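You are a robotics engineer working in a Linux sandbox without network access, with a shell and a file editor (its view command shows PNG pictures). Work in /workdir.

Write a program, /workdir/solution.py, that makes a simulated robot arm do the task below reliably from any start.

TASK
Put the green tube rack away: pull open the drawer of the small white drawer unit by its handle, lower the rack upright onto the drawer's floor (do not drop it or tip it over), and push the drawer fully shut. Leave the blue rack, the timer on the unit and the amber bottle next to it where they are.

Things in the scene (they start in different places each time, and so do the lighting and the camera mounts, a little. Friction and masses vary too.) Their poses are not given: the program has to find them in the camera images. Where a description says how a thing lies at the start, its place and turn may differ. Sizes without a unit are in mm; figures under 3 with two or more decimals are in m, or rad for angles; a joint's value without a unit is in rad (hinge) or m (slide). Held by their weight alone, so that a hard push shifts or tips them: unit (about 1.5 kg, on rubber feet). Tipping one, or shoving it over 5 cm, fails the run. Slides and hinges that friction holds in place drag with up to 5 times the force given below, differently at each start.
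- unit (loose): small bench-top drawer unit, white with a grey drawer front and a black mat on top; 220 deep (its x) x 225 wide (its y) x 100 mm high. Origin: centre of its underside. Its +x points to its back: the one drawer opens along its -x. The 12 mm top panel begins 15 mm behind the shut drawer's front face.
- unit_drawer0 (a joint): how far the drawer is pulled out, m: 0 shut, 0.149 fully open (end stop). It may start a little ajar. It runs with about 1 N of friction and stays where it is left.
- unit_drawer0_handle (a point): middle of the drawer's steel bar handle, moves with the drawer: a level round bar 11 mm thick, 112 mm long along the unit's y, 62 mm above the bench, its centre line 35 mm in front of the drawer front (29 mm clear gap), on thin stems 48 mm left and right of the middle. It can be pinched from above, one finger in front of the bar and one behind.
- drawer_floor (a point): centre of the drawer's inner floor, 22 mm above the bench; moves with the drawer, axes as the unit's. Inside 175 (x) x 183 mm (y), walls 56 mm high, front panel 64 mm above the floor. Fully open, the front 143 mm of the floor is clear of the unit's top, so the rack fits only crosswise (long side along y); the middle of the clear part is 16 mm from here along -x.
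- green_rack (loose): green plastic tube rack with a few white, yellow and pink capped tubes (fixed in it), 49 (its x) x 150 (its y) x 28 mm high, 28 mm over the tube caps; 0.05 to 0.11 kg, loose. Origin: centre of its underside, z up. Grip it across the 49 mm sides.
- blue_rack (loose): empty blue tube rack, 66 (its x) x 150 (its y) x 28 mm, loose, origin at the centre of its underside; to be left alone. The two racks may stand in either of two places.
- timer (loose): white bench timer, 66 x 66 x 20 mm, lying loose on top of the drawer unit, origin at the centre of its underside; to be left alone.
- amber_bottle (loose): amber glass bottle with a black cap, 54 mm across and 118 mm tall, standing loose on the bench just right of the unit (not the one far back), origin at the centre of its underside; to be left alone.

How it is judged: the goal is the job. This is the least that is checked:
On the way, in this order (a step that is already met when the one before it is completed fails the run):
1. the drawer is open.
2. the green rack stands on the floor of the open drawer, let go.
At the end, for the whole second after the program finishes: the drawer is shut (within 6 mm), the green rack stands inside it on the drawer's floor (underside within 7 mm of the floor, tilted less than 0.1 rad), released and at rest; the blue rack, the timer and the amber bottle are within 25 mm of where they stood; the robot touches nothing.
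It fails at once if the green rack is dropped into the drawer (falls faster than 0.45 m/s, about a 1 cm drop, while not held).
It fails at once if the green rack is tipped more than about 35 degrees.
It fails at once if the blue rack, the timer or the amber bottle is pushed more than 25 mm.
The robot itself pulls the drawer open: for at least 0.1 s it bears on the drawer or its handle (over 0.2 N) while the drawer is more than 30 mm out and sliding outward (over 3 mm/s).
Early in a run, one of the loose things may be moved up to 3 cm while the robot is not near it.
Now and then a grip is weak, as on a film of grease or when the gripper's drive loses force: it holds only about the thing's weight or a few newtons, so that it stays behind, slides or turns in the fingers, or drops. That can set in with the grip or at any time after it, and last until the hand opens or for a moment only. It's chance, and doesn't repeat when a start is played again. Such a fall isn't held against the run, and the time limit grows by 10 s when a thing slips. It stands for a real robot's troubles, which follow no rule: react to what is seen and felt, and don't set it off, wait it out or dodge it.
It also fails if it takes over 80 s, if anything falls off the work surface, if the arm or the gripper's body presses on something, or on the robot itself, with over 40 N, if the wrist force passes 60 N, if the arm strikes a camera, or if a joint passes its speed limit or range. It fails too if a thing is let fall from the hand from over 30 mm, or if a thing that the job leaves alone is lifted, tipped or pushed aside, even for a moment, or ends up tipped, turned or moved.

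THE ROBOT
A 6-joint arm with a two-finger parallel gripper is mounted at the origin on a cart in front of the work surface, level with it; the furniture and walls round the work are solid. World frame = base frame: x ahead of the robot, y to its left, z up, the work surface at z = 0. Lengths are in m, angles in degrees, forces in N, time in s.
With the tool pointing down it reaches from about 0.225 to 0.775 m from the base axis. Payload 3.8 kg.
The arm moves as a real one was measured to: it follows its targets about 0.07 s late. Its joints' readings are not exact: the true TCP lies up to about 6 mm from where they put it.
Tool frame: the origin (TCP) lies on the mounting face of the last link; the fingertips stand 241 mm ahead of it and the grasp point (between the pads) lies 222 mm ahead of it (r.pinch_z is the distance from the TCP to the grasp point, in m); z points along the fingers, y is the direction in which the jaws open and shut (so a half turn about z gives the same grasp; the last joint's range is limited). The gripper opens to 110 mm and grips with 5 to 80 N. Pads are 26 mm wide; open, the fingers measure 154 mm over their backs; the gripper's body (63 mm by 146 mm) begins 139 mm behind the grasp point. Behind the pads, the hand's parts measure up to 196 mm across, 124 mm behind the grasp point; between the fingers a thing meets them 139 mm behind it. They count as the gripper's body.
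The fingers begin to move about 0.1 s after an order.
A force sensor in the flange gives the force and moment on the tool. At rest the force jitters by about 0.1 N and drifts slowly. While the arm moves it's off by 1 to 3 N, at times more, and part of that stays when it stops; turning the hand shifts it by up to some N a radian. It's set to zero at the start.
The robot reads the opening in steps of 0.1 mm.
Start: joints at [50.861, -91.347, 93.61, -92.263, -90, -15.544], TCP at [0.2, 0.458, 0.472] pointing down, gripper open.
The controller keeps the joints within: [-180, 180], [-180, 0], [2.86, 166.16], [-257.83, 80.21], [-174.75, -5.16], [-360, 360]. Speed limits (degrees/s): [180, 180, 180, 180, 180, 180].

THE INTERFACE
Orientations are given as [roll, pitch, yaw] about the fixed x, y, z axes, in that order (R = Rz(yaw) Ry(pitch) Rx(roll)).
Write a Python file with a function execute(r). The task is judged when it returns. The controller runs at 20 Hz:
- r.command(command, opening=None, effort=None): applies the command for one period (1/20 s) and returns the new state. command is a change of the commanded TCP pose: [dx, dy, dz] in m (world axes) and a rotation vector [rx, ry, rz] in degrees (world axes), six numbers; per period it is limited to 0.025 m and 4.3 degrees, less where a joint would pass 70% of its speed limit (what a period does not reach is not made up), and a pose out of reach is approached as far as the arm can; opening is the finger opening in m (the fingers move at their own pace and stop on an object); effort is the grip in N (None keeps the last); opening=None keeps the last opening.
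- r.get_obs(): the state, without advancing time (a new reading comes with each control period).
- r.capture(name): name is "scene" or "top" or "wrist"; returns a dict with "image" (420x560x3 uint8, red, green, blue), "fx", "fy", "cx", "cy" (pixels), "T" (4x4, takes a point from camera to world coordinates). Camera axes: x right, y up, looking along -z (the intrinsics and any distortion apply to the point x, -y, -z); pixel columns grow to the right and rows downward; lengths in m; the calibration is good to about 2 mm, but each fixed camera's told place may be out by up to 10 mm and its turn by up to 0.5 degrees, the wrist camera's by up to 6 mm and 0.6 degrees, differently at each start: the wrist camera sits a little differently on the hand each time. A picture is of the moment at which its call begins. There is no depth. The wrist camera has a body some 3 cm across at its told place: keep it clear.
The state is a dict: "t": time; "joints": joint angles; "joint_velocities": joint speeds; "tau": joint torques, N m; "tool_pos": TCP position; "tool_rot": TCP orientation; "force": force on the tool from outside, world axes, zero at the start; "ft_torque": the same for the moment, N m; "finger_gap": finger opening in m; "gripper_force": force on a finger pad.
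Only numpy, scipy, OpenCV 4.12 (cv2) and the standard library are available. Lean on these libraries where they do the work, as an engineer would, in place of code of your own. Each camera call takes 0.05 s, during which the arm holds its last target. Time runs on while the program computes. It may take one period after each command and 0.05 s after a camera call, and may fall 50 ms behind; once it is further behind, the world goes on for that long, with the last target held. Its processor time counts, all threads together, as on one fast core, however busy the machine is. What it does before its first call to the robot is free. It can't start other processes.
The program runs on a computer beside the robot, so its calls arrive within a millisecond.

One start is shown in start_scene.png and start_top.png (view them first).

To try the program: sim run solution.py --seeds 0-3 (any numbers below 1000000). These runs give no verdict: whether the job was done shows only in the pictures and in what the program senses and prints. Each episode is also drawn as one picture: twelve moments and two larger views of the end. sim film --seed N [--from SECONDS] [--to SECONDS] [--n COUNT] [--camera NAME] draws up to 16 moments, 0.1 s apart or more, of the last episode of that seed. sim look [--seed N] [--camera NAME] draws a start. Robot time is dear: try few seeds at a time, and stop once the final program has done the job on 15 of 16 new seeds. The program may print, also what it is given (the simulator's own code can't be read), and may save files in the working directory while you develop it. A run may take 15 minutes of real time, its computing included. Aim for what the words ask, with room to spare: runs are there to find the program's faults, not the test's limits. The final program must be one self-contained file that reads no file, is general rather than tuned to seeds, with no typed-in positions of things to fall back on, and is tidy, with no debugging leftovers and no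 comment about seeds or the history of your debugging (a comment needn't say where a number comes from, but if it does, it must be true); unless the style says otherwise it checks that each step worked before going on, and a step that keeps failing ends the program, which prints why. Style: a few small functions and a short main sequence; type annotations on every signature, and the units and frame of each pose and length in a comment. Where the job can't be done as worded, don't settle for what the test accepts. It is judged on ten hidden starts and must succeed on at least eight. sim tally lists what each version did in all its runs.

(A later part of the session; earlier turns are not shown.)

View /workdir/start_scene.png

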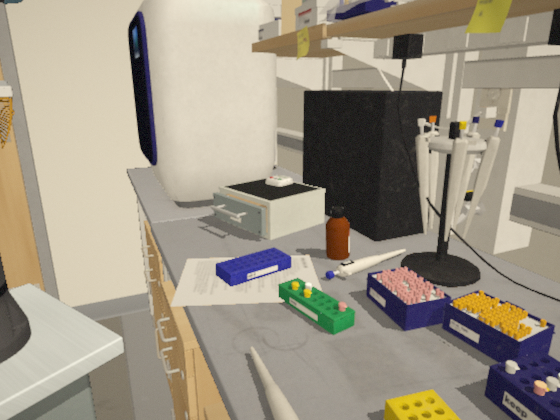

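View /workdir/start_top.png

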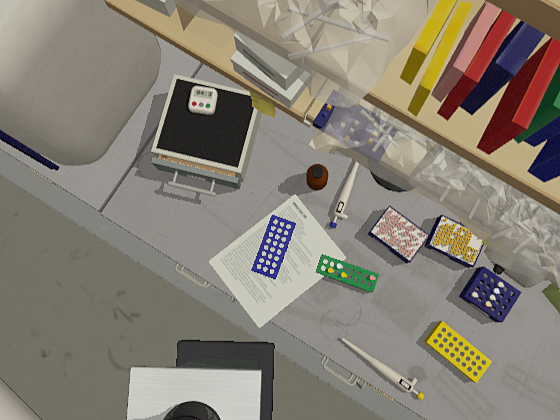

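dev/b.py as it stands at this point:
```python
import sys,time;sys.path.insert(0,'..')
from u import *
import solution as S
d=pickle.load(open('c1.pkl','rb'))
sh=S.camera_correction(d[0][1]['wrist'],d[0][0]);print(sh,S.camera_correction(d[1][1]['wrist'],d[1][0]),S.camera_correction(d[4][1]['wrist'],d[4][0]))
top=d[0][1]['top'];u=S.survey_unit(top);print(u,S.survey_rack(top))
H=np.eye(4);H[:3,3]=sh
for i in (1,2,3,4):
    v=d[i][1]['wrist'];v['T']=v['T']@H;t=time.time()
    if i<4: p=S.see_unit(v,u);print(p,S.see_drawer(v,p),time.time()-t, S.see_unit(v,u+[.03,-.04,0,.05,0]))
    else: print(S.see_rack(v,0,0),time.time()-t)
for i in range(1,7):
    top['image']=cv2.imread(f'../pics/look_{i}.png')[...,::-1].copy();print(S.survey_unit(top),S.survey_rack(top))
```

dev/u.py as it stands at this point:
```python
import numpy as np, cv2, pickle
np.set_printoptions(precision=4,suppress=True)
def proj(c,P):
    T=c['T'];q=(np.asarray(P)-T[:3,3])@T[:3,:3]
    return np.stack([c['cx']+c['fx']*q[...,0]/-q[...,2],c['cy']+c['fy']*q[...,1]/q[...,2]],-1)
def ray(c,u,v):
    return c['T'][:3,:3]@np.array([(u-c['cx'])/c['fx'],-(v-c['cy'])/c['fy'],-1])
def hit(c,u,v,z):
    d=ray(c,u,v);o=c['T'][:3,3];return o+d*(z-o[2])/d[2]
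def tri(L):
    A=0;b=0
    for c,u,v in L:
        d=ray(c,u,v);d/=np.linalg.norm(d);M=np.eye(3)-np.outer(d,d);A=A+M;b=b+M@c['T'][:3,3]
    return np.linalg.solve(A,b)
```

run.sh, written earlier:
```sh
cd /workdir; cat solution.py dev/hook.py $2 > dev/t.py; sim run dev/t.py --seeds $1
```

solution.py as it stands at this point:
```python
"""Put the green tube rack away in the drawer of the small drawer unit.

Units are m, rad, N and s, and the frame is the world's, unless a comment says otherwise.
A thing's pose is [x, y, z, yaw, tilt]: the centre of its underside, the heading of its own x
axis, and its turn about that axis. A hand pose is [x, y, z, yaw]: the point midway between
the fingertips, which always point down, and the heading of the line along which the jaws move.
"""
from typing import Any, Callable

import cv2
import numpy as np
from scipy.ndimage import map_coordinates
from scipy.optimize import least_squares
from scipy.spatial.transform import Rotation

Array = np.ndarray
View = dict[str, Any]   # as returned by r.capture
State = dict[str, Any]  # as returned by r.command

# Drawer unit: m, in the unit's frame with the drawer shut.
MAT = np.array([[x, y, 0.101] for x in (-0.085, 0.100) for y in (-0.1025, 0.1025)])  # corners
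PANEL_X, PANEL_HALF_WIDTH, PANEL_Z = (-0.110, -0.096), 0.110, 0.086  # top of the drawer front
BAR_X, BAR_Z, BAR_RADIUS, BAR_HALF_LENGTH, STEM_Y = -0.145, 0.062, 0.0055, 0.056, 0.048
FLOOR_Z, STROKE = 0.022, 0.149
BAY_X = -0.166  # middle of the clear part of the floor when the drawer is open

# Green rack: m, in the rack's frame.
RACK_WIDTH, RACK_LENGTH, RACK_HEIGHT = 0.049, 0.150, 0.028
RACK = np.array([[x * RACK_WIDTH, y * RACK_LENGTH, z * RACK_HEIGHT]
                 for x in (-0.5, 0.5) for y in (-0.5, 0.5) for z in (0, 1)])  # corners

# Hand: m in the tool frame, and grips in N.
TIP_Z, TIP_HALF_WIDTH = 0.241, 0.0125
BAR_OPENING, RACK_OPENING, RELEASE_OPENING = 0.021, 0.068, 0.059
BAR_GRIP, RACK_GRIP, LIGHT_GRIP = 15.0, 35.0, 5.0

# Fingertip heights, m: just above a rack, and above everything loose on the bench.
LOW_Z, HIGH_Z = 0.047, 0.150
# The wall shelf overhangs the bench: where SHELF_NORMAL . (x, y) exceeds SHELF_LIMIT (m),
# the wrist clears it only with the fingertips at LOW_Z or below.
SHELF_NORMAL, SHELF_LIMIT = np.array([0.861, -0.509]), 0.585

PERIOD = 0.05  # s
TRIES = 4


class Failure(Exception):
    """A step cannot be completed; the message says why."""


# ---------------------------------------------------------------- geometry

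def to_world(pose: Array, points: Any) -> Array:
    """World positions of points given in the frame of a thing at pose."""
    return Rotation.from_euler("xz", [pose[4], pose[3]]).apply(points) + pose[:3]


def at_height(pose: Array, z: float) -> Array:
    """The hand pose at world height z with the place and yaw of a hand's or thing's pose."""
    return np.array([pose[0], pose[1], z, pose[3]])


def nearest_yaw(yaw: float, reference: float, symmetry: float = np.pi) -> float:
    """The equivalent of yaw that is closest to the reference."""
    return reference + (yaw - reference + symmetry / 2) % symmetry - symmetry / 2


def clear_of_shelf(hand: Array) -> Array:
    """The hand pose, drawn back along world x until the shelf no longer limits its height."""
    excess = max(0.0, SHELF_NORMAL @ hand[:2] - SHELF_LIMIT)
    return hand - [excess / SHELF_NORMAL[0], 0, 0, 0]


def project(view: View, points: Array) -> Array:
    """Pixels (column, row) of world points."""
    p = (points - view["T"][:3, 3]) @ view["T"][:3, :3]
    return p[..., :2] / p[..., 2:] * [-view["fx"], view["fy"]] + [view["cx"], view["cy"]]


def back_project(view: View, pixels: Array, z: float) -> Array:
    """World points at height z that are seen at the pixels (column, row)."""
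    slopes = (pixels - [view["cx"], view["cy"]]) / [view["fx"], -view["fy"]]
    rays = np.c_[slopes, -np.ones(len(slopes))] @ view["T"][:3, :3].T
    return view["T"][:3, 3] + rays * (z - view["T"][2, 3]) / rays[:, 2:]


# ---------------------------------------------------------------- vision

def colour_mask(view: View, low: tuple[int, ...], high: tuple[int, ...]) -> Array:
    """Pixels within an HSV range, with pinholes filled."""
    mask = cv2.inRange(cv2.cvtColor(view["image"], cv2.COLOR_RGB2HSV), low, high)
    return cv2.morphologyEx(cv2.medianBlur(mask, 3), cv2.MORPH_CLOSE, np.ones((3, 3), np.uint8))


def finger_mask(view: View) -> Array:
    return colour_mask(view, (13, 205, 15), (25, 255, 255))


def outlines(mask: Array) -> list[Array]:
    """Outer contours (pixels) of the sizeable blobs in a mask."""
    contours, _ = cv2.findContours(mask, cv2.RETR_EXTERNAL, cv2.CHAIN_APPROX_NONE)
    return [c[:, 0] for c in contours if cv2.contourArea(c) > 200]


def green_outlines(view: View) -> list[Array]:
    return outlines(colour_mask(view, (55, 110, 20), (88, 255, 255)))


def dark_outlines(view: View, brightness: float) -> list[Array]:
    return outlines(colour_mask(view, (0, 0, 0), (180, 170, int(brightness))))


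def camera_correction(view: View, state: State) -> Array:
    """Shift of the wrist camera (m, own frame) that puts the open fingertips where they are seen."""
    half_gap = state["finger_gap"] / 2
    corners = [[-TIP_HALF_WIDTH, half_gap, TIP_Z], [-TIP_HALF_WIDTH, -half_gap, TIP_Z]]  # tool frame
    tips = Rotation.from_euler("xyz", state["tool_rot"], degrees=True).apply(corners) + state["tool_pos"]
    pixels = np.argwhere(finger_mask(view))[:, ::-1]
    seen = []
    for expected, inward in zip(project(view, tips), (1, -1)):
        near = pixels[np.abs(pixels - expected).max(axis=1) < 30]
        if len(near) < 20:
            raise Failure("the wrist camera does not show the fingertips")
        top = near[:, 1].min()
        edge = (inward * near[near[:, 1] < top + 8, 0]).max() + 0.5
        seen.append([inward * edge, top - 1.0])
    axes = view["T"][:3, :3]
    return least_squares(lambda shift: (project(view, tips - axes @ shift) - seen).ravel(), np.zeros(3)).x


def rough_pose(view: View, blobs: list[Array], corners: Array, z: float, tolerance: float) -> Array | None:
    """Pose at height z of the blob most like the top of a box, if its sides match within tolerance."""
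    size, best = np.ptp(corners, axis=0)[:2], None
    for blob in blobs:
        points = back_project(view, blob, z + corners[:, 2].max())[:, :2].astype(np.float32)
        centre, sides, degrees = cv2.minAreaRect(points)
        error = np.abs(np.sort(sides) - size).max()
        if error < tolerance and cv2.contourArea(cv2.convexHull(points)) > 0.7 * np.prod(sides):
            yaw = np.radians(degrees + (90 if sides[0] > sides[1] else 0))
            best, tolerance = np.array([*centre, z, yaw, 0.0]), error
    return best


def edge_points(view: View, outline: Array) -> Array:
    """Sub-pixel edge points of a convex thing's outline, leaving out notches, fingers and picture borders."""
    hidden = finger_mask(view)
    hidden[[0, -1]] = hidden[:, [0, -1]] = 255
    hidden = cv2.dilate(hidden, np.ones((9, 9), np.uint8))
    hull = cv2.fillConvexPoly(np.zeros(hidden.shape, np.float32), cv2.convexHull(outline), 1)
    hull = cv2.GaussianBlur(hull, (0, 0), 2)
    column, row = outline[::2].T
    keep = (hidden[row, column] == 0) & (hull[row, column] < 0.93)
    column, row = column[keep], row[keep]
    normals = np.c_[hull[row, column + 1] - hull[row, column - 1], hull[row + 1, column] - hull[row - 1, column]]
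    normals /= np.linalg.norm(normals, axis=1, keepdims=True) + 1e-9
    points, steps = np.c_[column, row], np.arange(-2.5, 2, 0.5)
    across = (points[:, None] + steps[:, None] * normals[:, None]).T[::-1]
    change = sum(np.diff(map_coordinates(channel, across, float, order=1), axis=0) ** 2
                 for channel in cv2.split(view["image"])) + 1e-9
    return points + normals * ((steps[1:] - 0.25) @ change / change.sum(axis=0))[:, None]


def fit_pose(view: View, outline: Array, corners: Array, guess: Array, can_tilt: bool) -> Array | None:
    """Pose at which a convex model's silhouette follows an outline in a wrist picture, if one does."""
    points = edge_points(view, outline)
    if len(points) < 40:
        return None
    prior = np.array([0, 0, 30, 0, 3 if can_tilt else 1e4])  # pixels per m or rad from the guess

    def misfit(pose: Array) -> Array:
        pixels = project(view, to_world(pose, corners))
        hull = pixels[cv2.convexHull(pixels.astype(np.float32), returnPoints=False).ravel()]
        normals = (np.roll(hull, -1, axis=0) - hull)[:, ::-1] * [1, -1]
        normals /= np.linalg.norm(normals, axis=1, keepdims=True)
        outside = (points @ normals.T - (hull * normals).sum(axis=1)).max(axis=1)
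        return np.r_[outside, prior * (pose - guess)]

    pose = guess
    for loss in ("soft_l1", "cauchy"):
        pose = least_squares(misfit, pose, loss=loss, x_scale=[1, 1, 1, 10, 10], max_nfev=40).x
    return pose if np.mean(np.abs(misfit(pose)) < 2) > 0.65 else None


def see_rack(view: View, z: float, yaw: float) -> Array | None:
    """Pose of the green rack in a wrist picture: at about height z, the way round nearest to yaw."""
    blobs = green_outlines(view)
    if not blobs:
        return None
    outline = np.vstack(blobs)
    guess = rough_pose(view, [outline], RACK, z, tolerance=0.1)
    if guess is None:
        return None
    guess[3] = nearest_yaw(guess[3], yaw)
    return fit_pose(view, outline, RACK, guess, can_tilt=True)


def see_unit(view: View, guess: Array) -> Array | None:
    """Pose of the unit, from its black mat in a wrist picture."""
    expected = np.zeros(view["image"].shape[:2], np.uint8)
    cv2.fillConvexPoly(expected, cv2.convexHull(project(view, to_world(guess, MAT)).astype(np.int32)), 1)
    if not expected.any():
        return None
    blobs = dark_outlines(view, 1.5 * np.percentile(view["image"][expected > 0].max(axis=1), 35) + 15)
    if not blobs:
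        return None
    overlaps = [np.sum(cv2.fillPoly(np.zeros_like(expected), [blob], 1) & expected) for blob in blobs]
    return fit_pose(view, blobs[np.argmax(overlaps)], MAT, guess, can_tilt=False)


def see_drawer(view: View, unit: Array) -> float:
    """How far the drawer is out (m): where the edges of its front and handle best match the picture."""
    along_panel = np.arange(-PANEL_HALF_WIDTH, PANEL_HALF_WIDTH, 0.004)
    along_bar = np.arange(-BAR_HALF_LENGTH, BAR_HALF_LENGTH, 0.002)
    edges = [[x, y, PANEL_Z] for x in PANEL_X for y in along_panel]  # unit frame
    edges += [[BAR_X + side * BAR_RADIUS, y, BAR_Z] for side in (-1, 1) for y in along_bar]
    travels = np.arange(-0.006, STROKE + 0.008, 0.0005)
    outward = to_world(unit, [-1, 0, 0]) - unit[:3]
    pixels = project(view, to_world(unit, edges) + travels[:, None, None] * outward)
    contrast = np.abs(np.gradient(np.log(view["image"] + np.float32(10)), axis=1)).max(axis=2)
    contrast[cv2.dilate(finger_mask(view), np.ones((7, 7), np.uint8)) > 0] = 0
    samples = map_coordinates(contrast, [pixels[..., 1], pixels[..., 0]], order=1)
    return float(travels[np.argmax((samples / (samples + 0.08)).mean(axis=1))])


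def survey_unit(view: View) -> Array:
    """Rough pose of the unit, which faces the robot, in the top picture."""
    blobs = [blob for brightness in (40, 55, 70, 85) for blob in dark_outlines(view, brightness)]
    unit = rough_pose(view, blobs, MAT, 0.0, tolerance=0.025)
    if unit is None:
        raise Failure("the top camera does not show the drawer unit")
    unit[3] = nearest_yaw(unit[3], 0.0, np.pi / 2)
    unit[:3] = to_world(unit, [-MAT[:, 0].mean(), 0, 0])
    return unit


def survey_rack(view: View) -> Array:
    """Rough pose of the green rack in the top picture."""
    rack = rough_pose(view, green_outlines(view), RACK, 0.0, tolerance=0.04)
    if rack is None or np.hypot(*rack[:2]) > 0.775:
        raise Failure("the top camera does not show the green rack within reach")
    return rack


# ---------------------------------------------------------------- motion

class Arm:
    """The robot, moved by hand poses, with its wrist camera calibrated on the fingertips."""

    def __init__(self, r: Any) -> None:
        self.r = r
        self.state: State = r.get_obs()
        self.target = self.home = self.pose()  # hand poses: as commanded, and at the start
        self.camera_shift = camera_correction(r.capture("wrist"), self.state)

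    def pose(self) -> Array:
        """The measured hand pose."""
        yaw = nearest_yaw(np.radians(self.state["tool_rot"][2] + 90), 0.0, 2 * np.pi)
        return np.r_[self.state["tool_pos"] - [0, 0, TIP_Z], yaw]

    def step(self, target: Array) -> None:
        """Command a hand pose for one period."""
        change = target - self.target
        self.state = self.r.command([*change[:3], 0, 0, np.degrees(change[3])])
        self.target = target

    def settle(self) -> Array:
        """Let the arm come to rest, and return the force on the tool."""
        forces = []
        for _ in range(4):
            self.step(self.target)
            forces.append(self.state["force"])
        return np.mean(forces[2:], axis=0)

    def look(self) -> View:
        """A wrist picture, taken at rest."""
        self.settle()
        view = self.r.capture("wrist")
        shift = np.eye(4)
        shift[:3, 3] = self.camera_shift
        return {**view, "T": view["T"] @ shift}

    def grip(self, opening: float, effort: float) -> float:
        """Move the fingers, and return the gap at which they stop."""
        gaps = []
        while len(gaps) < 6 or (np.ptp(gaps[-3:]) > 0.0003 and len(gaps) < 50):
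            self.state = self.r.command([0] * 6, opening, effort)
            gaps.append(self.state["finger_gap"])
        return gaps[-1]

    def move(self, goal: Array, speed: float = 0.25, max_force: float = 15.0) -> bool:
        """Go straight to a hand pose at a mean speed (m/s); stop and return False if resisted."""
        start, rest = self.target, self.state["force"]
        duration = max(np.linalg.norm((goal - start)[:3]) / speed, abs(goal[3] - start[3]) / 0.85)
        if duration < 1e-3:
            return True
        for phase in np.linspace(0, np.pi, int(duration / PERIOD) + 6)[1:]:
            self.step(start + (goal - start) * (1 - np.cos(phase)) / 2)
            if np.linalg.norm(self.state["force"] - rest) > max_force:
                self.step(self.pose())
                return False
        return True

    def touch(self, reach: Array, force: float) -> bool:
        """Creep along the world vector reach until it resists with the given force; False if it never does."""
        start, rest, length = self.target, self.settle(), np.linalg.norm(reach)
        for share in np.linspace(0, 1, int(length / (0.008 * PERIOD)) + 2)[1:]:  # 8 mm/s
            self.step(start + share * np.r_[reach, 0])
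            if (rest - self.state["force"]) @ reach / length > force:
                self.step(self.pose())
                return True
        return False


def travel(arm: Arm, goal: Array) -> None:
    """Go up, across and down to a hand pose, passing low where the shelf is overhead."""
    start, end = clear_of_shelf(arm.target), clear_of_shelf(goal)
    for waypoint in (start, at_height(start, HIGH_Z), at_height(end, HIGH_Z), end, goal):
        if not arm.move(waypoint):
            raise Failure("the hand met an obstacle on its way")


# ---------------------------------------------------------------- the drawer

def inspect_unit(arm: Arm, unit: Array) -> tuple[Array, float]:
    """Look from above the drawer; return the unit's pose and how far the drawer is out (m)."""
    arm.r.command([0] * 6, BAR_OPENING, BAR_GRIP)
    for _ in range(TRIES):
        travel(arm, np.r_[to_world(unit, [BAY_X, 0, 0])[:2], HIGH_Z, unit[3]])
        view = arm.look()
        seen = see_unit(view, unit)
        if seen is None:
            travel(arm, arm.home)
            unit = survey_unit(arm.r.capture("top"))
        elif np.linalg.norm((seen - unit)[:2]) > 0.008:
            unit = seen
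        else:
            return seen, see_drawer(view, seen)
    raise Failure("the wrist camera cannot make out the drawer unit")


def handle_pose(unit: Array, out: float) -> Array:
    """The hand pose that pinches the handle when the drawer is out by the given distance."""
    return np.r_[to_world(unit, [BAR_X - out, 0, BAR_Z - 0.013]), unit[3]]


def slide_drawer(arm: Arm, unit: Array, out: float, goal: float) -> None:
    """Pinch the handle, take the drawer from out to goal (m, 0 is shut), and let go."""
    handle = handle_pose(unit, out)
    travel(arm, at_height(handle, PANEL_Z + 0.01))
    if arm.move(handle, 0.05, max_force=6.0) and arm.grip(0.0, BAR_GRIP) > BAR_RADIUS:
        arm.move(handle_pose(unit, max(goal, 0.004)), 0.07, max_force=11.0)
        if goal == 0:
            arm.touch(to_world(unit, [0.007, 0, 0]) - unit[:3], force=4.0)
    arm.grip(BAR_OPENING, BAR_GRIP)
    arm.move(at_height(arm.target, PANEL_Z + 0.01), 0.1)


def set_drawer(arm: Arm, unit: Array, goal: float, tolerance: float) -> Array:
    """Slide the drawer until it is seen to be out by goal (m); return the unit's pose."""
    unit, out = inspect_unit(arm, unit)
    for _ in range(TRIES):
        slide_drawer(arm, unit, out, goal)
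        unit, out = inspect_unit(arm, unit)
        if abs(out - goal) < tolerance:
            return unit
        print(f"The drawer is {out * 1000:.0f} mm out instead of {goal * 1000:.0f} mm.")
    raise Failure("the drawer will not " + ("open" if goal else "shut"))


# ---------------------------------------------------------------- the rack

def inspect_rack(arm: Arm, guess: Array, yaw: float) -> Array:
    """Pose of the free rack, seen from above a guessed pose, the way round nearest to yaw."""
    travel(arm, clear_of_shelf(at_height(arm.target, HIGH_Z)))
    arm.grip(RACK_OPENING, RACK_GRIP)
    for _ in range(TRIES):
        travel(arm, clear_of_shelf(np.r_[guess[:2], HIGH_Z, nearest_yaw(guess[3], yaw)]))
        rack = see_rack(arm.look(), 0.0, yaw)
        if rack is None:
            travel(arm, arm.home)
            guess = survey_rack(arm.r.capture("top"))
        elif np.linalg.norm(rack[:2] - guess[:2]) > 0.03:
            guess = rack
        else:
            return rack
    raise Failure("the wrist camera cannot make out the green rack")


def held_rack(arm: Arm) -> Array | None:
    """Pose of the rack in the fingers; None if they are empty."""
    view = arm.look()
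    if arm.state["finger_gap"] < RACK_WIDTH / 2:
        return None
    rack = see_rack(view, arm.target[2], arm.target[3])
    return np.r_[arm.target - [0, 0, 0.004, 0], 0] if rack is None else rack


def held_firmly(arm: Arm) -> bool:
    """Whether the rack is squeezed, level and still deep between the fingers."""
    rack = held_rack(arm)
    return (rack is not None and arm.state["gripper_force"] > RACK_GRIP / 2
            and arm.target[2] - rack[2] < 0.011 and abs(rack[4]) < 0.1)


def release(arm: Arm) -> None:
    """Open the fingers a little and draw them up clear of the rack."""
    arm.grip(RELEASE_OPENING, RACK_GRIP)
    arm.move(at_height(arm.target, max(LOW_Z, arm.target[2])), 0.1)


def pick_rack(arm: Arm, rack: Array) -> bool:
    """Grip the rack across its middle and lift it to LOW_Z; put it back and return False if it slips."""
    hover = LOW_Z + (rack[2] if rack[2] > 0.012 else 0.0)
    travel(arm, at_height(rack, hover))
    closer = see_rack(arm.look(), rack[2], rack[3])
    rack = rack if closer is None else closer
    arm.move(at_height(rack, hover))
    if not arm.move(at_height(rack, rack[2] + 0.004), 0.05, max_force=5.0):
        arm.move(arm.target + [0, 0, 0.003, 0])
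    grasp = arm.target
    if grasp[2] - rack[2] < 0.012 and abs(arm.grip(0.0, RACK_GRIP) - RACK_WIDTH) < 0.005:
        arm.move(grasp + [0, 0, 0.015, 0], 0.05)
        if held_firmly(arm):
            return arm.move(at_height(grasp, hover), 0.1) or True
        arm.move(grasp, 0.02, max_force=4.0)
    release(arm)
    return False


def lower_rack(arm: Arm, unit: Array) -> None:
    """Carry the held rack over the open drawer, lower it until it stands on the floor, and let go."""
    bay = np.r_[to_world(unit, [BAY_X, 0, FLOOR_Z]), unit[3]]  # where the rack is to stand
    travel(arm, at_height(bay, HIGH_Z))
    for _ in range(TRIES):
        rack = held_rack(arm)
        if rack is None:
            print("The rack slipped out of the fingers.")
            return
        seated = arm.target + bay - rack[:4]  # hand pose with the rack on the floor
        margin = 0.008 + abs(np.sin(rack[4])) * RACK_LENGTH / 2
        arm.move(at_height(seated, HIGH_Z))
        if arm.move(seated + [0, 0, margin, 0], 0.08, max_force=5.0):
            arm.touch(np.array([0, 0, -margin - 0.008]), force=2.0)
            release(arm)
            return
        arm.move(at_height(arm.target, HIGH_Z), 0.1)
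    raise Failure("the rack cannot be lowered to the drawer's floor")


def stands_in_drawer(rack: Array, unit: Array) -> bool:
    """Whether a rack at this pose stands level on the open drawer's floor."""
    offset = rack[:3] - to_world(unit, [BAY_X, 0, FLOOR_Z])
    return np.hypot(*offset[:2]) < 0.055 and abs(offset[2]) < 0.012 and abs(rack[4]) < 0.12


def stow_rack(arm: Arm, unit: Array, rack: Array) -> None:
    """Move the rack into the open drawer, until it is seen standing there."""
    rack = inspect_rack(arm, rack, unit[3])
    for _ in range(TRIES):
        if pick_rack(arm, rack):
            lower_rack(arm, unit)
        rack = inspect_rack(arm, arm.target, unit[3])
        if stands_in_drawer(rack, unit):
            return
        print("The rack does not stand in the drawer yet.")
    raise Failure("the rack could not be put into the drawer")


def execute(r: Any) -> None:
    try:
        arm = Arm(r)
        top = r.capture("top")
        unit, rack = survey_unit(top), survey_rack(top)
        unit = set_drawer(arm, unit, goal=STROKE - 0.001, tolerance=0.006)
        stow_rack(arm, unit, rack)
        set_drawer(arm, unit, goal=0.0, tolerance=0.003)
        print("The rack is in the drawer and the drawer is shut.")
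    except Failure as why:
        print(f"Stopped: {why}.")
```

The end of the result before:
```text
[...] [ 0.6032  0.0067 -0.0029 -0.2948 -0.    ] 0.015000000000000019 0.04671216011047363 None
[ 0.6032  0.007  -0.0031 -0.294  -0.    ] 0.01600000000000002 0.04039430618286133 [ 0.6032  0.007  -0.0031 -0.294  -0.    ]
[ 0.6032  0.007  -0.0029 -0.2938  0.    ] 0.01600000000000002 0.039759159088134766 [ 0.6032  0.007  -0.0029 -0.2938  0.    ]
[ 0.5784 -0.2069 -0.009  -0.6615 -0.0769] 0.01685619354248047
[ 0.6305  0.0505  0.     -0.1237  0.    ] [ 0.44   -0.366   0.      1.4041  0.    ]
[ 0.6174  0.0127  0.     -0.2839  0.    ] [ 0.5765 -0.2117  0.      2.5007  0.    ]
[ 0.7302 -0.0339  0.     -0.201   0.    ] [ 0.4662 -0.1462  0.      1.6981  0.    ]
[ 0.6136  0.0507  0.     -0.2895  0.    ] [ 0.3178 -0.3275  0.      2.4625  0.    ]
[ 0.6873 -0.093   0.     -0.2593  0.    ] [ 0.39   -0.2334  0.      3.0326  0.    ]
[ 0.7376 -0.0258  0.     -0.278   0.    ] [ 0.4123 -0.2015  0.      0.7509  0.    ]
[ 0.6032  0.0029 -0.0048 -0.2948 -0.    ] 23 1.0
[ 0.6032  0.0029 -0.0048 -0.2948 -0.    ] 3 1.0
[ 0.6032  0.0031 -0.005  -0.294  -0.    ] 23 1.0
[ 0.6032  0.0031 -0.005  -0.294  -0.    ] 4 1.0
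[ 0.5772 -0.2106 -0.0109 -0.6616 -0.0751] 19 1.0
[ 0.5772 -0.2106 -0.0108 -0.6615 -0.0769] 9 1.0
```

```bash
cd /workdir; python3 - <<'E'
s=open('solution.py').read()
s=s.replace("def misfit(pose: Array)","def misfit(pose: Array, stiffness: float)").replace("prior * (pose - guess)]","stiffness * prior * (pose - guess)]")
s=s.replace('''    pose = guess
    for loss in ("soft_l1", "cauchy"):
        pose = least_squares(misfit, pose, loss=loss, x_scale=[1, 1, 1, 10, 10], max_nfev=40).x
    return pose if np.mean(np.abs(misfit(pose)) < 2) > 0.65 else None''','''    pose = guess
    for loss, stiffness in (("linear", 100), ("soft_l1", 1), ("cauchy", 1)):
        pose = least_squares(misfit, pose, args=(stiffness,), loss=loss, x_scale=[1, 1, 1, 10, 10], max_nfev=40).x
    return pose if np.mean(np.abs(misfit(pose, 0)) < 2) > 0.75 else None''')
open('solution.py','w').write(s)
E
cd dev; python3 b.py | sed -n 3,6p; cat > d.py <<'E'
import sys,time;sys.path.insert(0,'..')
from u import *
import solution as S
d=pickle.load(open('c1.pkl','rb'));v=d[4][1]['wrist']
H=np.eye(4);H[:3,3]=S.camera_correction(d[0][1]['wrist'],d[0][0]);v['T']=v['T']@H
ls=S.least_squares
def f(*a,**k):
    global R
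    R=ls(*a,**k);return R
S.least_squares=f
R0=S.RACK.copy()
for h in (.028,.024,.02,.016):
  for w in (.048,.0485,.049,.0495):
    S.RACK=R0*[w/.049,1,h/.028];print(h,w,S.see_rack(v,0,0),R.cost)
E
python3 d.py
```

```text
[ 0.6032  0.0067 -0.0029 -0.2948 -0.    ] 0.015000000000000019 0.0518949031829834 [ 0.6032  0.0067 -0.0029 -0.2948 -0.    ]
[ 0.6032  0.007  -0.0031 -0.294  -0.    ] 0.01600000000000002 0.03966665267944336 [ 0.6032  0.007  -0.0031 -0.294  -0.    ]
[ 0.6032  0.007  -0.0029 -0.2938  0.    ] 0.01600000000000002 0.03793907165527344 [ 0.6032  0.007  -0.0029 -0.2938  0.    ]
[ 0.5784 -0.2069 -0.009  -0.6615 -0.0769] 0.021970510482788086
0.028 0.048 [ 0.5786 -0.2058 -0.0057 -0.6561 -0.0264] 11.167654213307063
0.028 0.0485 [ 0.5785 -0.2064 -0.0074 -0.6592 -0.0537] 13.162788599439182
0.028 0.049 [ 0.5784 -0.2069 -0.009  -0.6615 -0.0769] 19.375539869970037
0.028 0.0495 [ 0.5789 -0.2072 -0.0123 -0.6621 -0.0805] 28.918382732420525
0.024 0.048 [ 0.5786 -0.2051 -0.0001 -0.6526  0.0001] 12.084501915698691
0.024 0.0485 [ 0.5785 -0.2058 -0.0023 -0.657  -0.0359] 11.99127429782629
0.024 0.049 [ 0.5785 -0.2063 -0.004  -0.6601 -0.0633] 15.35824158613812
0.024 0.0495 [ 0.5785 -0.2068 -0.0055 -0.6621 -0.085 ] 22.83745908617275
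0.02 0.048 [ 0.5785 -0.2045  0.0055 -0.6495  0.0232] 13.94903064835945
0.02 0.0485 [ 0.5785 -0.2052  0.0031 -0.6539 -0.0119] 12.194324636153173
0.02 0.049 [ 0.5785 -0.2058  0.0011 -0.6581 -0.0451] 13.261584655537241
0.02 0.0495 [ 0.5785 -0.2062 -0.0006 -0.6612 -0.073 ] 18.019013561437504
0.016 0.048 [ 0.5783 -0.2042  0.0111 -0.647   0.0424] 16.60196157372625
0.016 0.0485 [ 0.5783 -0.2047  0.0086 -0.6509  0.0109] 13.571673921596096
0.016 0.049 [ 0.5784 -0.2052  0.0063 -0.6555 -0.0245] 12.621333655939702
0.016 0.0495 [ 0.5785 -0.2056  0.0045 -0.6595 -0.0567] 14.844189257127667
```

```bash
cd /workdir; sed -i 's/= 0.049, 0.150, 0.028/= 0.0485, 0.150, 0.024/' solution.py; bash dev/run.sh 0
```

```text
seed 0: ran (36.01 s, 0.06 s of it while the program computed)
  peaks (forces smoothed over 0.04 s; joint_speed as a share of its limit): {'wrist_N': 12.01, 'joint_speed': 0.46}
  printed:
    0.1 camera_correction [-0.0006  0.003   0.0005]
    0.1 survey_unit [ 0.6884 -0.0001  0.     -0.302   0.    ]
    0.1 survey_rack [ 0.4663 -0.1072  0.      1.2302  0.    ]
    0.7 move True tip [0.2001 0.4581 0.153 ] dF 3.5 gf 0.0
    3.0 move True tip [0.5292 0.0502 0.15  ] dF 3.4 gf 0.0
    3.3 see_unit [ 0.677  -0.0011 -0.0041 -0.3009 -0.    ]
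    3.8 see_unit [ 0.6769 -0.0012 -0.0041 -0.3008 -0.    ]
    3.8 see_drawer 0.004000000000000009
    4.5 move True tip [0.5345 0.0429 0.099 ] dF 3.1 gf 0.0
    5.8 move True tip [0.5346 0.0429 0.0452] dF 3.6 gf 0.0
    6.1 grip 0.008316 tip [0.5346 0.0429 0.0449] dF 0.6 gf 15.0
    8.4 move True tip [0.3975 0.0853 0.0449] dF 6.8 gf 15.0
    10.1 move True tip [0.3971 0.0856 0.147 ] dF 3.1 gf 0.0
    10.8 move True tip [0.5158 0.0486 0.1498] dF 3.6 gf 0.0
    11.1 see_unit [ 0.6769 -0.0011 -0.0041 -0.3007 -0.    ]
    11.1 see_drawer 0.15000000000000013
    13.6 move True tip [ 0.4664 -0.1068  0.15  ] dF 8.0 gf 0.0
    13.8 see_rack [ 0.4588 -0.125  -0.0006  1.2318 -0.0037]
    14.8 move True tip [ 0.4587 -0.125   0.0497] dF 3.2 gf 0.0
    15.1 see_rack [ 0.4593 -0.1239 -0.0007  1.2314 -0.0138]
    16.7 grip 0.045540000000000004 tip [ 0.4593 -0.1239  0.0032] dF 1.4 gf 35.0
    17.4 see_rack [ 0.4593 -0.1235  0.0149  1.2319 -0.0111]
    17.4 held_firmly True tip [ 0.4593 -0.1239  0.0182] dF 0.7 gf 35.0
    18.6 move True tip [ 0.4593 -0.1239  0.1473] dF 5.2 gf 35.0
    20.6 move True tip [0.5181 0.0476 0.1499] dF 9.1 gf 35.0
    20.9 see_rack [ 0.5186  0.0481  0.1466 -0.3001 -0.0128]
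    23.8 touch True tip [0.518  0.0481 0.0252] dF 6.4 gf 35.0
    25.3 move True tip [0.518  0.0481 0.1474] dF 3.8 gf 0.0
    25.9 see_rack [ 0.5169  0.0472  0.0207 -0.3008 -0.0341]
    26.5 see_unit [ 0.6769 -0.001  -0.004  -0.3005 -0.    ]
    26.5 see_drawer 0.15000000000000013
    27.7 move True tip [0.395  0.0863 0.099 ] dF 3.6 gf 0.0
    28.9 move True tip [0.3951 0.0863 0.0453] dF 3.1 gf 0.0
    29.2 grip 0.008316 tip [0.3951 0.0863 0.0451] dF 12.0 gf 15.0
    31.6 move True tip [0.5341 0.0434 0.0451] dF 6.5 gf 15.0
    32.5 touch True tip [0.5388 0.042  0.0449] dF 7.6 gf 15.0
    33.6 move True tip [0.5387 0.042  0.095 ] dF 3.1 gf 0.0
    34.1 move True tip [0.5387 0.042  0.1471] dF 3.0 gf 0.0
    34.4 move True tip [0.5209 0.0474 0.15  ] dF 3.4 gf 0.0
    34.6 see_unit [ 0.6769 -0.0011 -0.0042 -0.3016 -0.    ]
    34.6 see_drawer 5.204170427930421e-18
    The rack is in the drawer and the drawer is shut.
    /workdir/dev/log/6797.pkl
seed 0 drawn, picture: /workdir/pics/film_3_0.png
1 run
```

View /workdir/pics/film_3_0.png

```bash
cd /workdir/dev; cat > show.py <<'E'
import sys;sys.path.insert(0,'..')
from u import *
import solution as S
L=pickle.load(open(f'log/{sys.argv[1]}.pkl','rb'));o=[]
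t0,t1=(map(float,sys.argv[2:4]) if len(sys.argv)>2 else (0,99))
for n,t,a,out in L['calls']:
    if not t0<=t<=t1: continue
    if n in('see_rack','see_drawer') or out is None:
        v=a[0];I=v['image'][...,::-1].copy();P=[]
        if n=='see_drawer':
            P=S.to_world(a[1],np.r_[S.MAT,[[x-out,y,.086] for x in S.PANEL_X for y in(-.11,0,.11)],[[S.BAR_X-out+x,y,.062] for x in(-.0055,.0055) for y in(-.056,0,.056)]])
        elif out is not None: P=S.to_world(out,S.RACK)
        for p in (S.project(v,P) if len(P) else []): cv2.circle(I,tuple(int(round(k)) for k in p),2,(0,0,255),-1)
        cv2.putText(I,'%s %.1f'%(n,t),(5,20),0,.6,(0,255,255),2);o.append(I)
o=o[:12]
while len(o)%3:o.append(o[0]*0)
cv2.imwrite('../m.png',np.vstack([np.hstack(o[k:k+3]) for k in range(0,len(o),3)]))
E
cat > tr.py <<'E'
import sys
from u import *
L=pickle.load(open(f'log/{sys.argv[1]}.pkl','rb'))
for s in L['states'][::int(sys.argv[4]) if len(sys.argv)>4 else 1]:
    if float(sys.argv[2])<=s['t']<=float(sys.argv[3]): print('%.2f'%s['t'],s['tool_pos']-[0,0,.241],s['force'].round(1),'%.4f %.1f'%(s['finger_gap'],s['gripper_force']))
E
python3 show.py 6797; python3 tr.py 6797 4.4 9.3 2; echo; python3 tr.py 6797 21 24.4 2;echo; python3 tr.py 6797 28.6 33 2
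```

View /workdir/m.png

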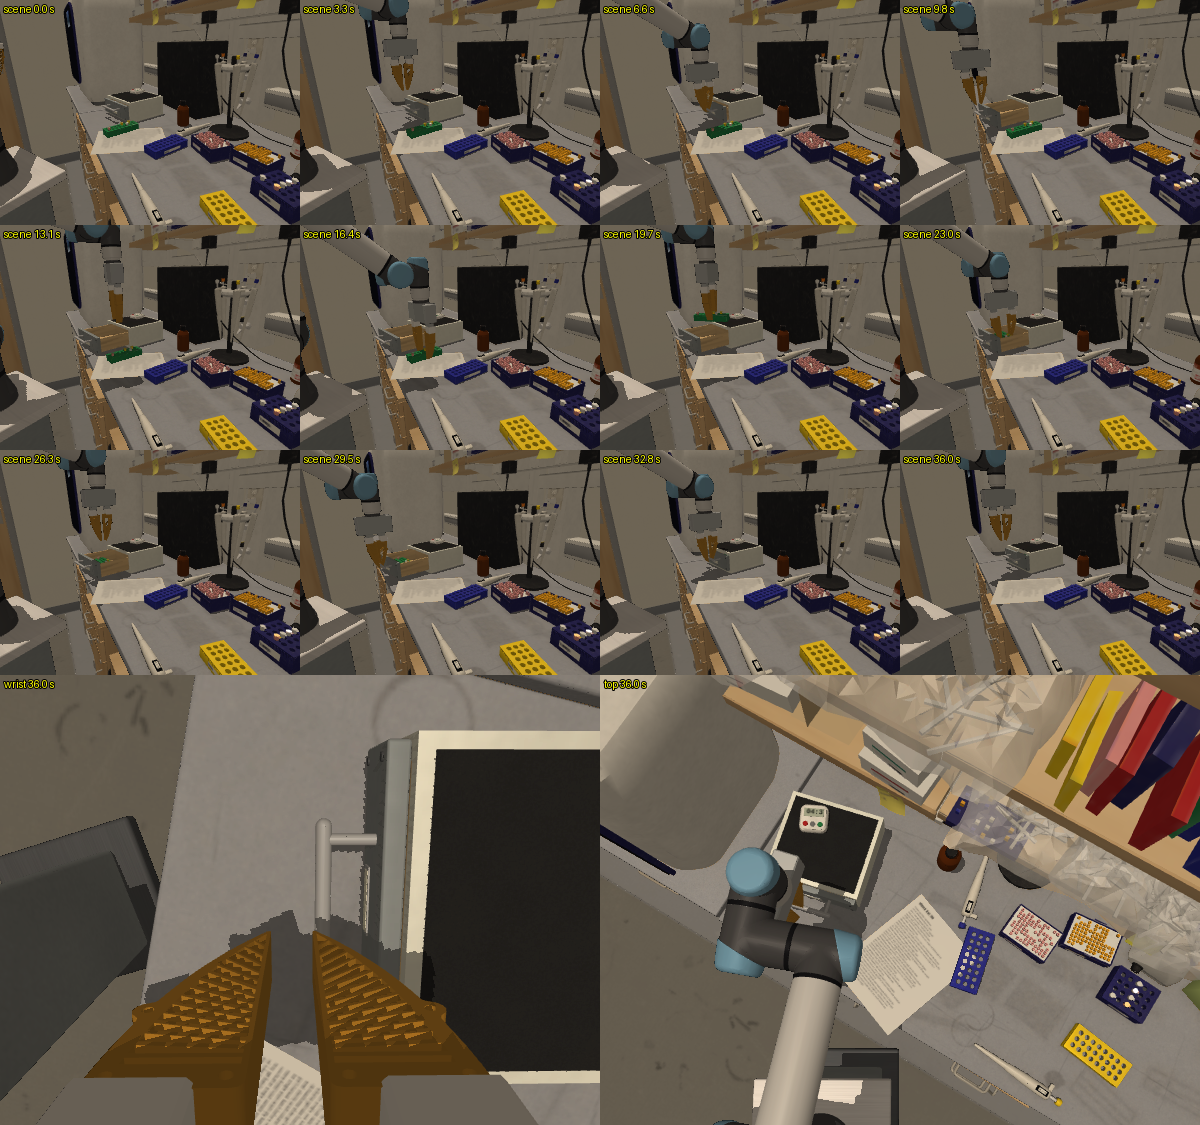

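```text
4.45 [0.5346 0.0429 0.1118] [-0.2  0.6 -1.8] 0.0210 0.0
4.55 [0.5345 0.0429 0.099 ] [-0.4  1.1 -2.4] 0.0210 0.0
4.65 [0.5346 0.0429 0.0956] [-1.3  0.3 -0.3] 0.0210 0.0
4.75 [0.5346 0.0429 0.0943] [-1.3 -0.4  0.6] 0.0210 0.0
4.85 [0.5346 0.0429 0.0915] [-0.9 -0.5 -0.1] 0.0210 0.0
4.95 [0.5346 0.0429 0.0872] [-0.8  0.6 -0.3] 0.0210 0.0
5.05 [0.5346 0.0429 0.082 ] [-0.8 -0.1  0.3] 0.0210 0.0
5.15 [0.5346 0.0429 0.076 ] [-2.6 -0.4 -0.5] 0.0210 0.0
5.25 [0.5346 0.0429 0.0696] [-1.2 -1.3  0.2] 0.0210 0.0
5.35 [0.5346 0.0429 0.0633] [-0.9  0.7  0.8] 0.0210 0.0
5.45 [0.5346 0.0429 0.0574] [-1.2 -0.2  0.4] 0.0210 0.0
5.55 [0.5346 0.0429 0.0524] [-0.8  0.6  0.7] 0.0210 0.0
5.65 [0.5346 0.0429 0.0485] [-1.7  0.3  0.1] 0.0210 0.0
5.75 [0.5346 0.0429 0.0459] [-0.4 -0.1  0. ] 0.0210 0.0
5.85 [0.5346 0.0429 0.0449] [-0.8  0.6 -0.4] 0.0210 0.0
5.95 [0.5346 0.0429 0.0449] [-0.6  0.4 -0.2] 0.0119 0.0
6.05 [0.5346 0.0429 0.0449] [-1.   0.5 -0.1] 0.0083 15.0
6.15 [0.5346 0.0429 0.0449] [-0.3  0.5 -0.5] 0.0083 15.0
6.25 [0.5341 0.0431 0.0449] [ 2.7  0.  -3. ] 0.0083 15.0
6.35 [0.5324 0.0436 0.0449] [ 3.1  0.3 -2.3] 0.0083 15.0
6.45 [0.5294 0.0445 0.0449] [ 2.9  0.2 -3.4] 0.0083 15.0
6.55 [0.5252 0.0458 0.0449] [ 2.2 -0.9 -3.7] 0.0083 15.0
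6.65 [0.5199 0.0474 0.0449] [ 3.7 -0.5 -3.7] 0.0083 15.0
6.75 [0.5136 0.0494 0.0449] [ 2.8 -0.6 -3.3] 0.0083 15.0
6.85 [0.5064 0.0516 0.0449] [ 3.9 -0.6 -3.3] 0.0083 15.0
6.95 [0.4985 0.0541 0.0449] [ 2.3 -1.2 -2.9] 0.0083 15.0
7.05 [0.49   0.0567 0.0449] [ 2.7 -1.8 -3. ] 0.0083 15.0
7.15 [0.481  0.0595 0.0449] [ 3.  -1.1 -2.5] 0.0083 15.0
7.25 [0.4717 0.0623 0.0449] [ 2.6 -1.7 -5.2] 0.0083 15.0
7.35 [0.4623 0.0652 0.0449] [ 3.3 -1.9 -3.1] 0.0083 15.0
7.45 [0.453  0.0681 0.0449] [ 2.6 -1.7 -4.3] 0.0083 15.0
7.55 [0.4439 0.0709 0.0449] [ 2.9 -1.4 -3.9] 0.0083 15.0
7.65 [0.4353 0.0736 0.0449] [ 1.9 -2.8 -3.9] 0.0083 15.0
7.75 [0.4272 0.0761 0.0449] [ 1.8 -2.3 -3.8] 0.0083 15.0
7.85 [0.4198 0.0784 0.0449] [ 2.8 -2.7 -3.4] 0.0083 15.0
7.95 [0.4133 0.0804 0.0449] [ 1.4 -2.2 -3.7] 0.0083 15.0
8.05 [0.4078 0.0821 0.0449] [ 2.3 -1.5 -4.3] 0.0083 15.0
8.15 [0.4033 0.0835 0.0449] [ 1.4 -2.7 -3.8] 0.0083 15.0
8.25 [0.4001 0.0845 0.0449] [ 1.4 -3.4 -3.1] 0.0083 15.0
8.35 [0.398  0.0852 0.0449] [ 1.1 -3.4 -2.2] 0.0083 15.0
8.45 [0.3972 0.0854 0.0449] [ 1.3 -2.5 -2.4] 0.0083 15.0
8.55 [0.3971 0.0855 0.0449] [-1.   0.2 -0.2] 0.0153 0.0
8.65 [0.3971 0.0856 0.0449] [-0.8 -0.2 -0.2] 0.0203 0.0
8.75 [0.3971 0.0856 0.0449] [-1.  -0.  -0.3] 0.0209 0.0
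8.85 [0.3971 0.0856 0.0449] [-0.9  0.1 -0.5] 0.0210 0.0
8.95 [0.397  0.0856 0.0468] [-2.3 -0.7 -1.2] 0.0210 0.0
9.05 [0.397  0.0856 0.0525] [-2.1 -0.6 -1.6] 0.0210 0.0
9.15 [0.3971 0.0856 0.0614] [-0.3  0.7 -0.6] 0.0210 0.0
9.25 [0.3971 0.0856 0.0718] [-0.9  0.1 -0.3] 0.0210 0.0

21.00 [0.5183 0.048  0.1499] [-1.1  0.  -1. ] 0.0455 35.0
21.10 [0.5181 0.048  0.1499] [-1.   0.2 -0.9] 0.0455 35.0
21.20 [0.518  0.048  0.1499] [-1.   0.2 -0.7] 0.0455 35.0
21.30 [0.518  0.048  0.1491] [-1.5  1.1 -0.9] 0.0455 35.0
21.40 [0.518  0.048  0.1463] [-0.5  0.9 -0.4] 0.0455 35.0
21.50 [0.518  0.048  0.1416] [-0.8  0.6 -1.2] 0.0455 35.0
21.60 [0.518  0.048  0.1351] [-0.4  0.4 -0.6] 0.0455 35.0
21.70 [0.518  0.048  0.1271] [-1.5 -0.2 -0.5] 0.0455 35.0
21.80 [0.518  0.048  0.1179] [-0.6  0.7 -0.3] 0.0455 35.0
21.90 [0.518  0.048  0.1076] [-1.1  0.3 -0.1] 0.0455 35.0
22.00 [0.518  0.048  0.0969] [-1.3  0.6 -0.1] 0.0455 35.0
22.10 [0.518  0.048  0.0859] [-1.  -0.6  0. ] 0.0455 35.0
22.20 [0.518 0.048 0.075] [-1.3  0.8 -1.9] 0.0455 35.0
22.30 [0.518  0.048  0.0646] [-0.1  0.8 -0.9] 0.0455 35.0
22.40 [0.518  0.048  0.0551] [-1.5  1.1 -1. ] 0.0455 35.0
22.50 [0.518  0.048  0.0468] [-1.   0.2 -0.8] 0.0455 35.0
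22.60 [0.5179 0.048  0.04  ] [-2.1  0.5 -0.7] 0.0455 35.0
22.70 [0.518  0.048  0.0349] [-0.6  0.4 -1.4] 0.0455 35.0
22.80 [0.518  0.048  0.0316] [-0.6  1.2 -1.3] 0.0455 35.0
22.90 [0.518  0.048  0.0303] [-0.9  1.1 -0.7] 0.0455 35.0
23.00 [0.518  0.048  0.0303] [-0.9  0.6 -0.4] 0.0455 35.0
23.10 [0.518  0.048  0.0302] [-1.   0.8 -0.2] 0.0455 35.0
23.20 [0.518  0.048  0.0296] [-1.8  1.  -0.7] 0.0455 35.0
23.30 [0.518  0.048  0.0288] [-1.2  1.  -0.5] 0.0455 35.0
23.40 [0.518 0.048 0.028] [-1.1  0.6 -0.7] 0.0455 35.0
23.50 [0.518  0.048  0.0272] [-1.1  1.  -0.8] 0.0455 35.0
23.60 [0.518  0.048  0.0264] [-0.5  0.2 -0.7] 0.0455 35.0
23.70 [0.518  0.048  0.0257] [-1.6  0.3  1.5] 0.0455 35.0
23.80 [0.518  0.0481 0.0252] [-1.9  0.5  3.4] 0.0455 35.0
23.90 [0.518  0.0481 0.0255] [-1.1  0.3  1.2] 0.0455 35.0
24.00 [0.518  0.048  0.0254] [-1.4 -0.1 -0.6] 0.0569 0.0
24.10 [0.518  0.048  0.0254] [-1.  -0.2 -0.6] 0.0587 0.0
24.20 [0.518  0.048  0.0254] [-0.9 -0.1 -0.6] 0.0590 0.0
24.30 [0.518 0.048 0.026] [-0.9 -0.3 -1.5] 0.0590 0.0
24.40 [0.518  0.048  0.0301] [-1.3  0.  -1.1] 0.0590 0.0

28.60 [0.3951 0.0863 0.0575] [-0.4  0.6 -1. ] 0.0210 0.0
28.70 [0.3951 0.0863 0.0524] [-0.7  0.7  0.4] 0.0210 0.0
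28.80 [0.3951 0.0863 0.0486] [-0.9  0.5  0.1] 0.0210 0.0
28.90 [0.3951 0.0863 0.046 ] [-1.3 -0.2  0.2] 0.0210 0.0
29.00 [0.3951 0.0863 0.045 ] [-0.7 -0.1  0.3] 0.0210 0.0
29.10 [0.3951 0.0863 0.045 ] [10.1 -2.7 -3.8] 0.0119 6.0
29.20 [0.3951 0.0863 0.0451] [-0.6 -0.6  1.1] 0.0083 15.0
29.30 [0.3951 0.0863 0.0451] [-0.9 -0.3  0.9] 0.0083 15.0
29.40 [0.3956 0.0861 0.0449] [-5.1  0.3  3.3] 0.0083 15.0
29.50 [0.3974 0.0856 0.0449] [-5.3  1.1  3.3] 0.0083 15.0
29.60 [0.4004 0.0847 0.0449] [-5.8  0.9  1.7] 0.0083 15.0
29.70 [0.4046 0.0834 0.0449] [-4.   0.7  1.5] 0.0083 15.0
29.80 [0.41   0.0817 0.045 ] [-5.2  2.   3. ] 0.0083 15.0
29.90 [0.4164 0.0797 0.045 ] [-4.9  1.7  1.6] 0.0083 15.0
30.00 [0.4236 0.0775 0.045 ] [-4.8  1.5  1.9] 0.0083 15.0
30.10 [0.4317 0.075  0.045 ] [-5.7  0.9  3.9] 0.0083 15.0
30.20 [0.4403 0.0723 0.045 ] [-5.2  1.3  2.9] 0.0083 15.0
30.30 [0.4495 0.0695 0.045 ] [-3.5  1.5  2.7] 0.0083 15.0
30.40 [0.4589 0.0666 0.045 ] [-4.   1.6  3.1] 0.0083 15.0
30.50 [0.4684 0.0637 0.045 ] [-4.4  2.4  2.8] 0.0083 15.0
30.60 [0.4778 0.0608 0.045 ] [-3.9  2.   3.3] 0.0083 15.0
30.70 [0.487  0.0579 0.045 ] [-4.3  2.7  3.3] 0.0083 15.0
30.80 [0.4958 0.0552 0.045 ] [-4.4  2.6  3.1] 0.0083 15.0
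30.90 [0.504  0.0527 0.045 ] [-4.3  2.3  3.2] 0.0083 15.0
31.00 [0.5115 0.0504 0.045 ] [-3.8  2.6  3.3] 0.0083 15.0
31.10 [0.518  0.0483 0.045 ] [-4.3  2.8  3.8] 0.0083 15.0
31.20 [0.5236 0.0466 0.045 ] [-3.7  3.   2.8] 0.0083 15.0
31.30 [0.5282 0.0452 0.045 ] [-3.5  3.4  2.5] 0.0083 15.0
31.40 [0.5315 0.0442 0.045 ] [-3.7  2.8  3.4] 0.0083 15.0
31.50 [0.5336 0.0435 0.0451] [-4.   2.9  3.5] 0.0083 15.0
31.60 [0.5344 0.0433 0.0451] [-4.1  2.7  3.6] 0.0083 15.0
31.70 [0.5345 0.0433 0.0451] [-4.1  2.9  3.6] 0.0083 15.0
31.80 [0.5345 0.0433 0.0451] [-4.6  2.6  3.9] 0.0083 15.0
31.90 [0.5351 0.0431 0.0451] [-3.9  2.6  3.1] 0.0083 15.0
32.00 [0.5359 0.0429 0.0451] [-3.7  3.1  3.3] 0.0083 15.0
32.10 [0.5366 0.0426 0.0451] [-3.8  3.   3.4] 0.0083 15.0
32.20 [0.5373 0.0424 0.0451] [-3.9  2.8  3.5] 0.0083 15.0
32.30 [0.5381 0.0422 0.0451] [-3.5  2.9  3.5] 0.0083 15.0
32.40 [0.5387 0.042  0.045 ] [-9.7  4.8  7.3] 0.0084 15.0
32.50 [0.5386 0.0422 0.045 ] [-7.1  3.3  5.1] 0.0084 15.0
32.60 [0.5386 0.0421 0.045 ] [-1.5 -0.3 -0. ] 0.0153 0.0
32.70 [0.5387 0.042  0.045 ] [-1.4 -0.1 -0.1] 0.0203 0.0
32.80 [0.5387 0.042  0.045 ] [-1.5 -0.  -0.2] 0.0209 0.0
32.90 [0.5387 0.042  0.045 ] [-1.7  0.  -0.1] 0.0210 0.0
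33.00 [0.5387 0.042  0.0469] [-1.5  0.3 -0.4] 0.0210 0.0
```

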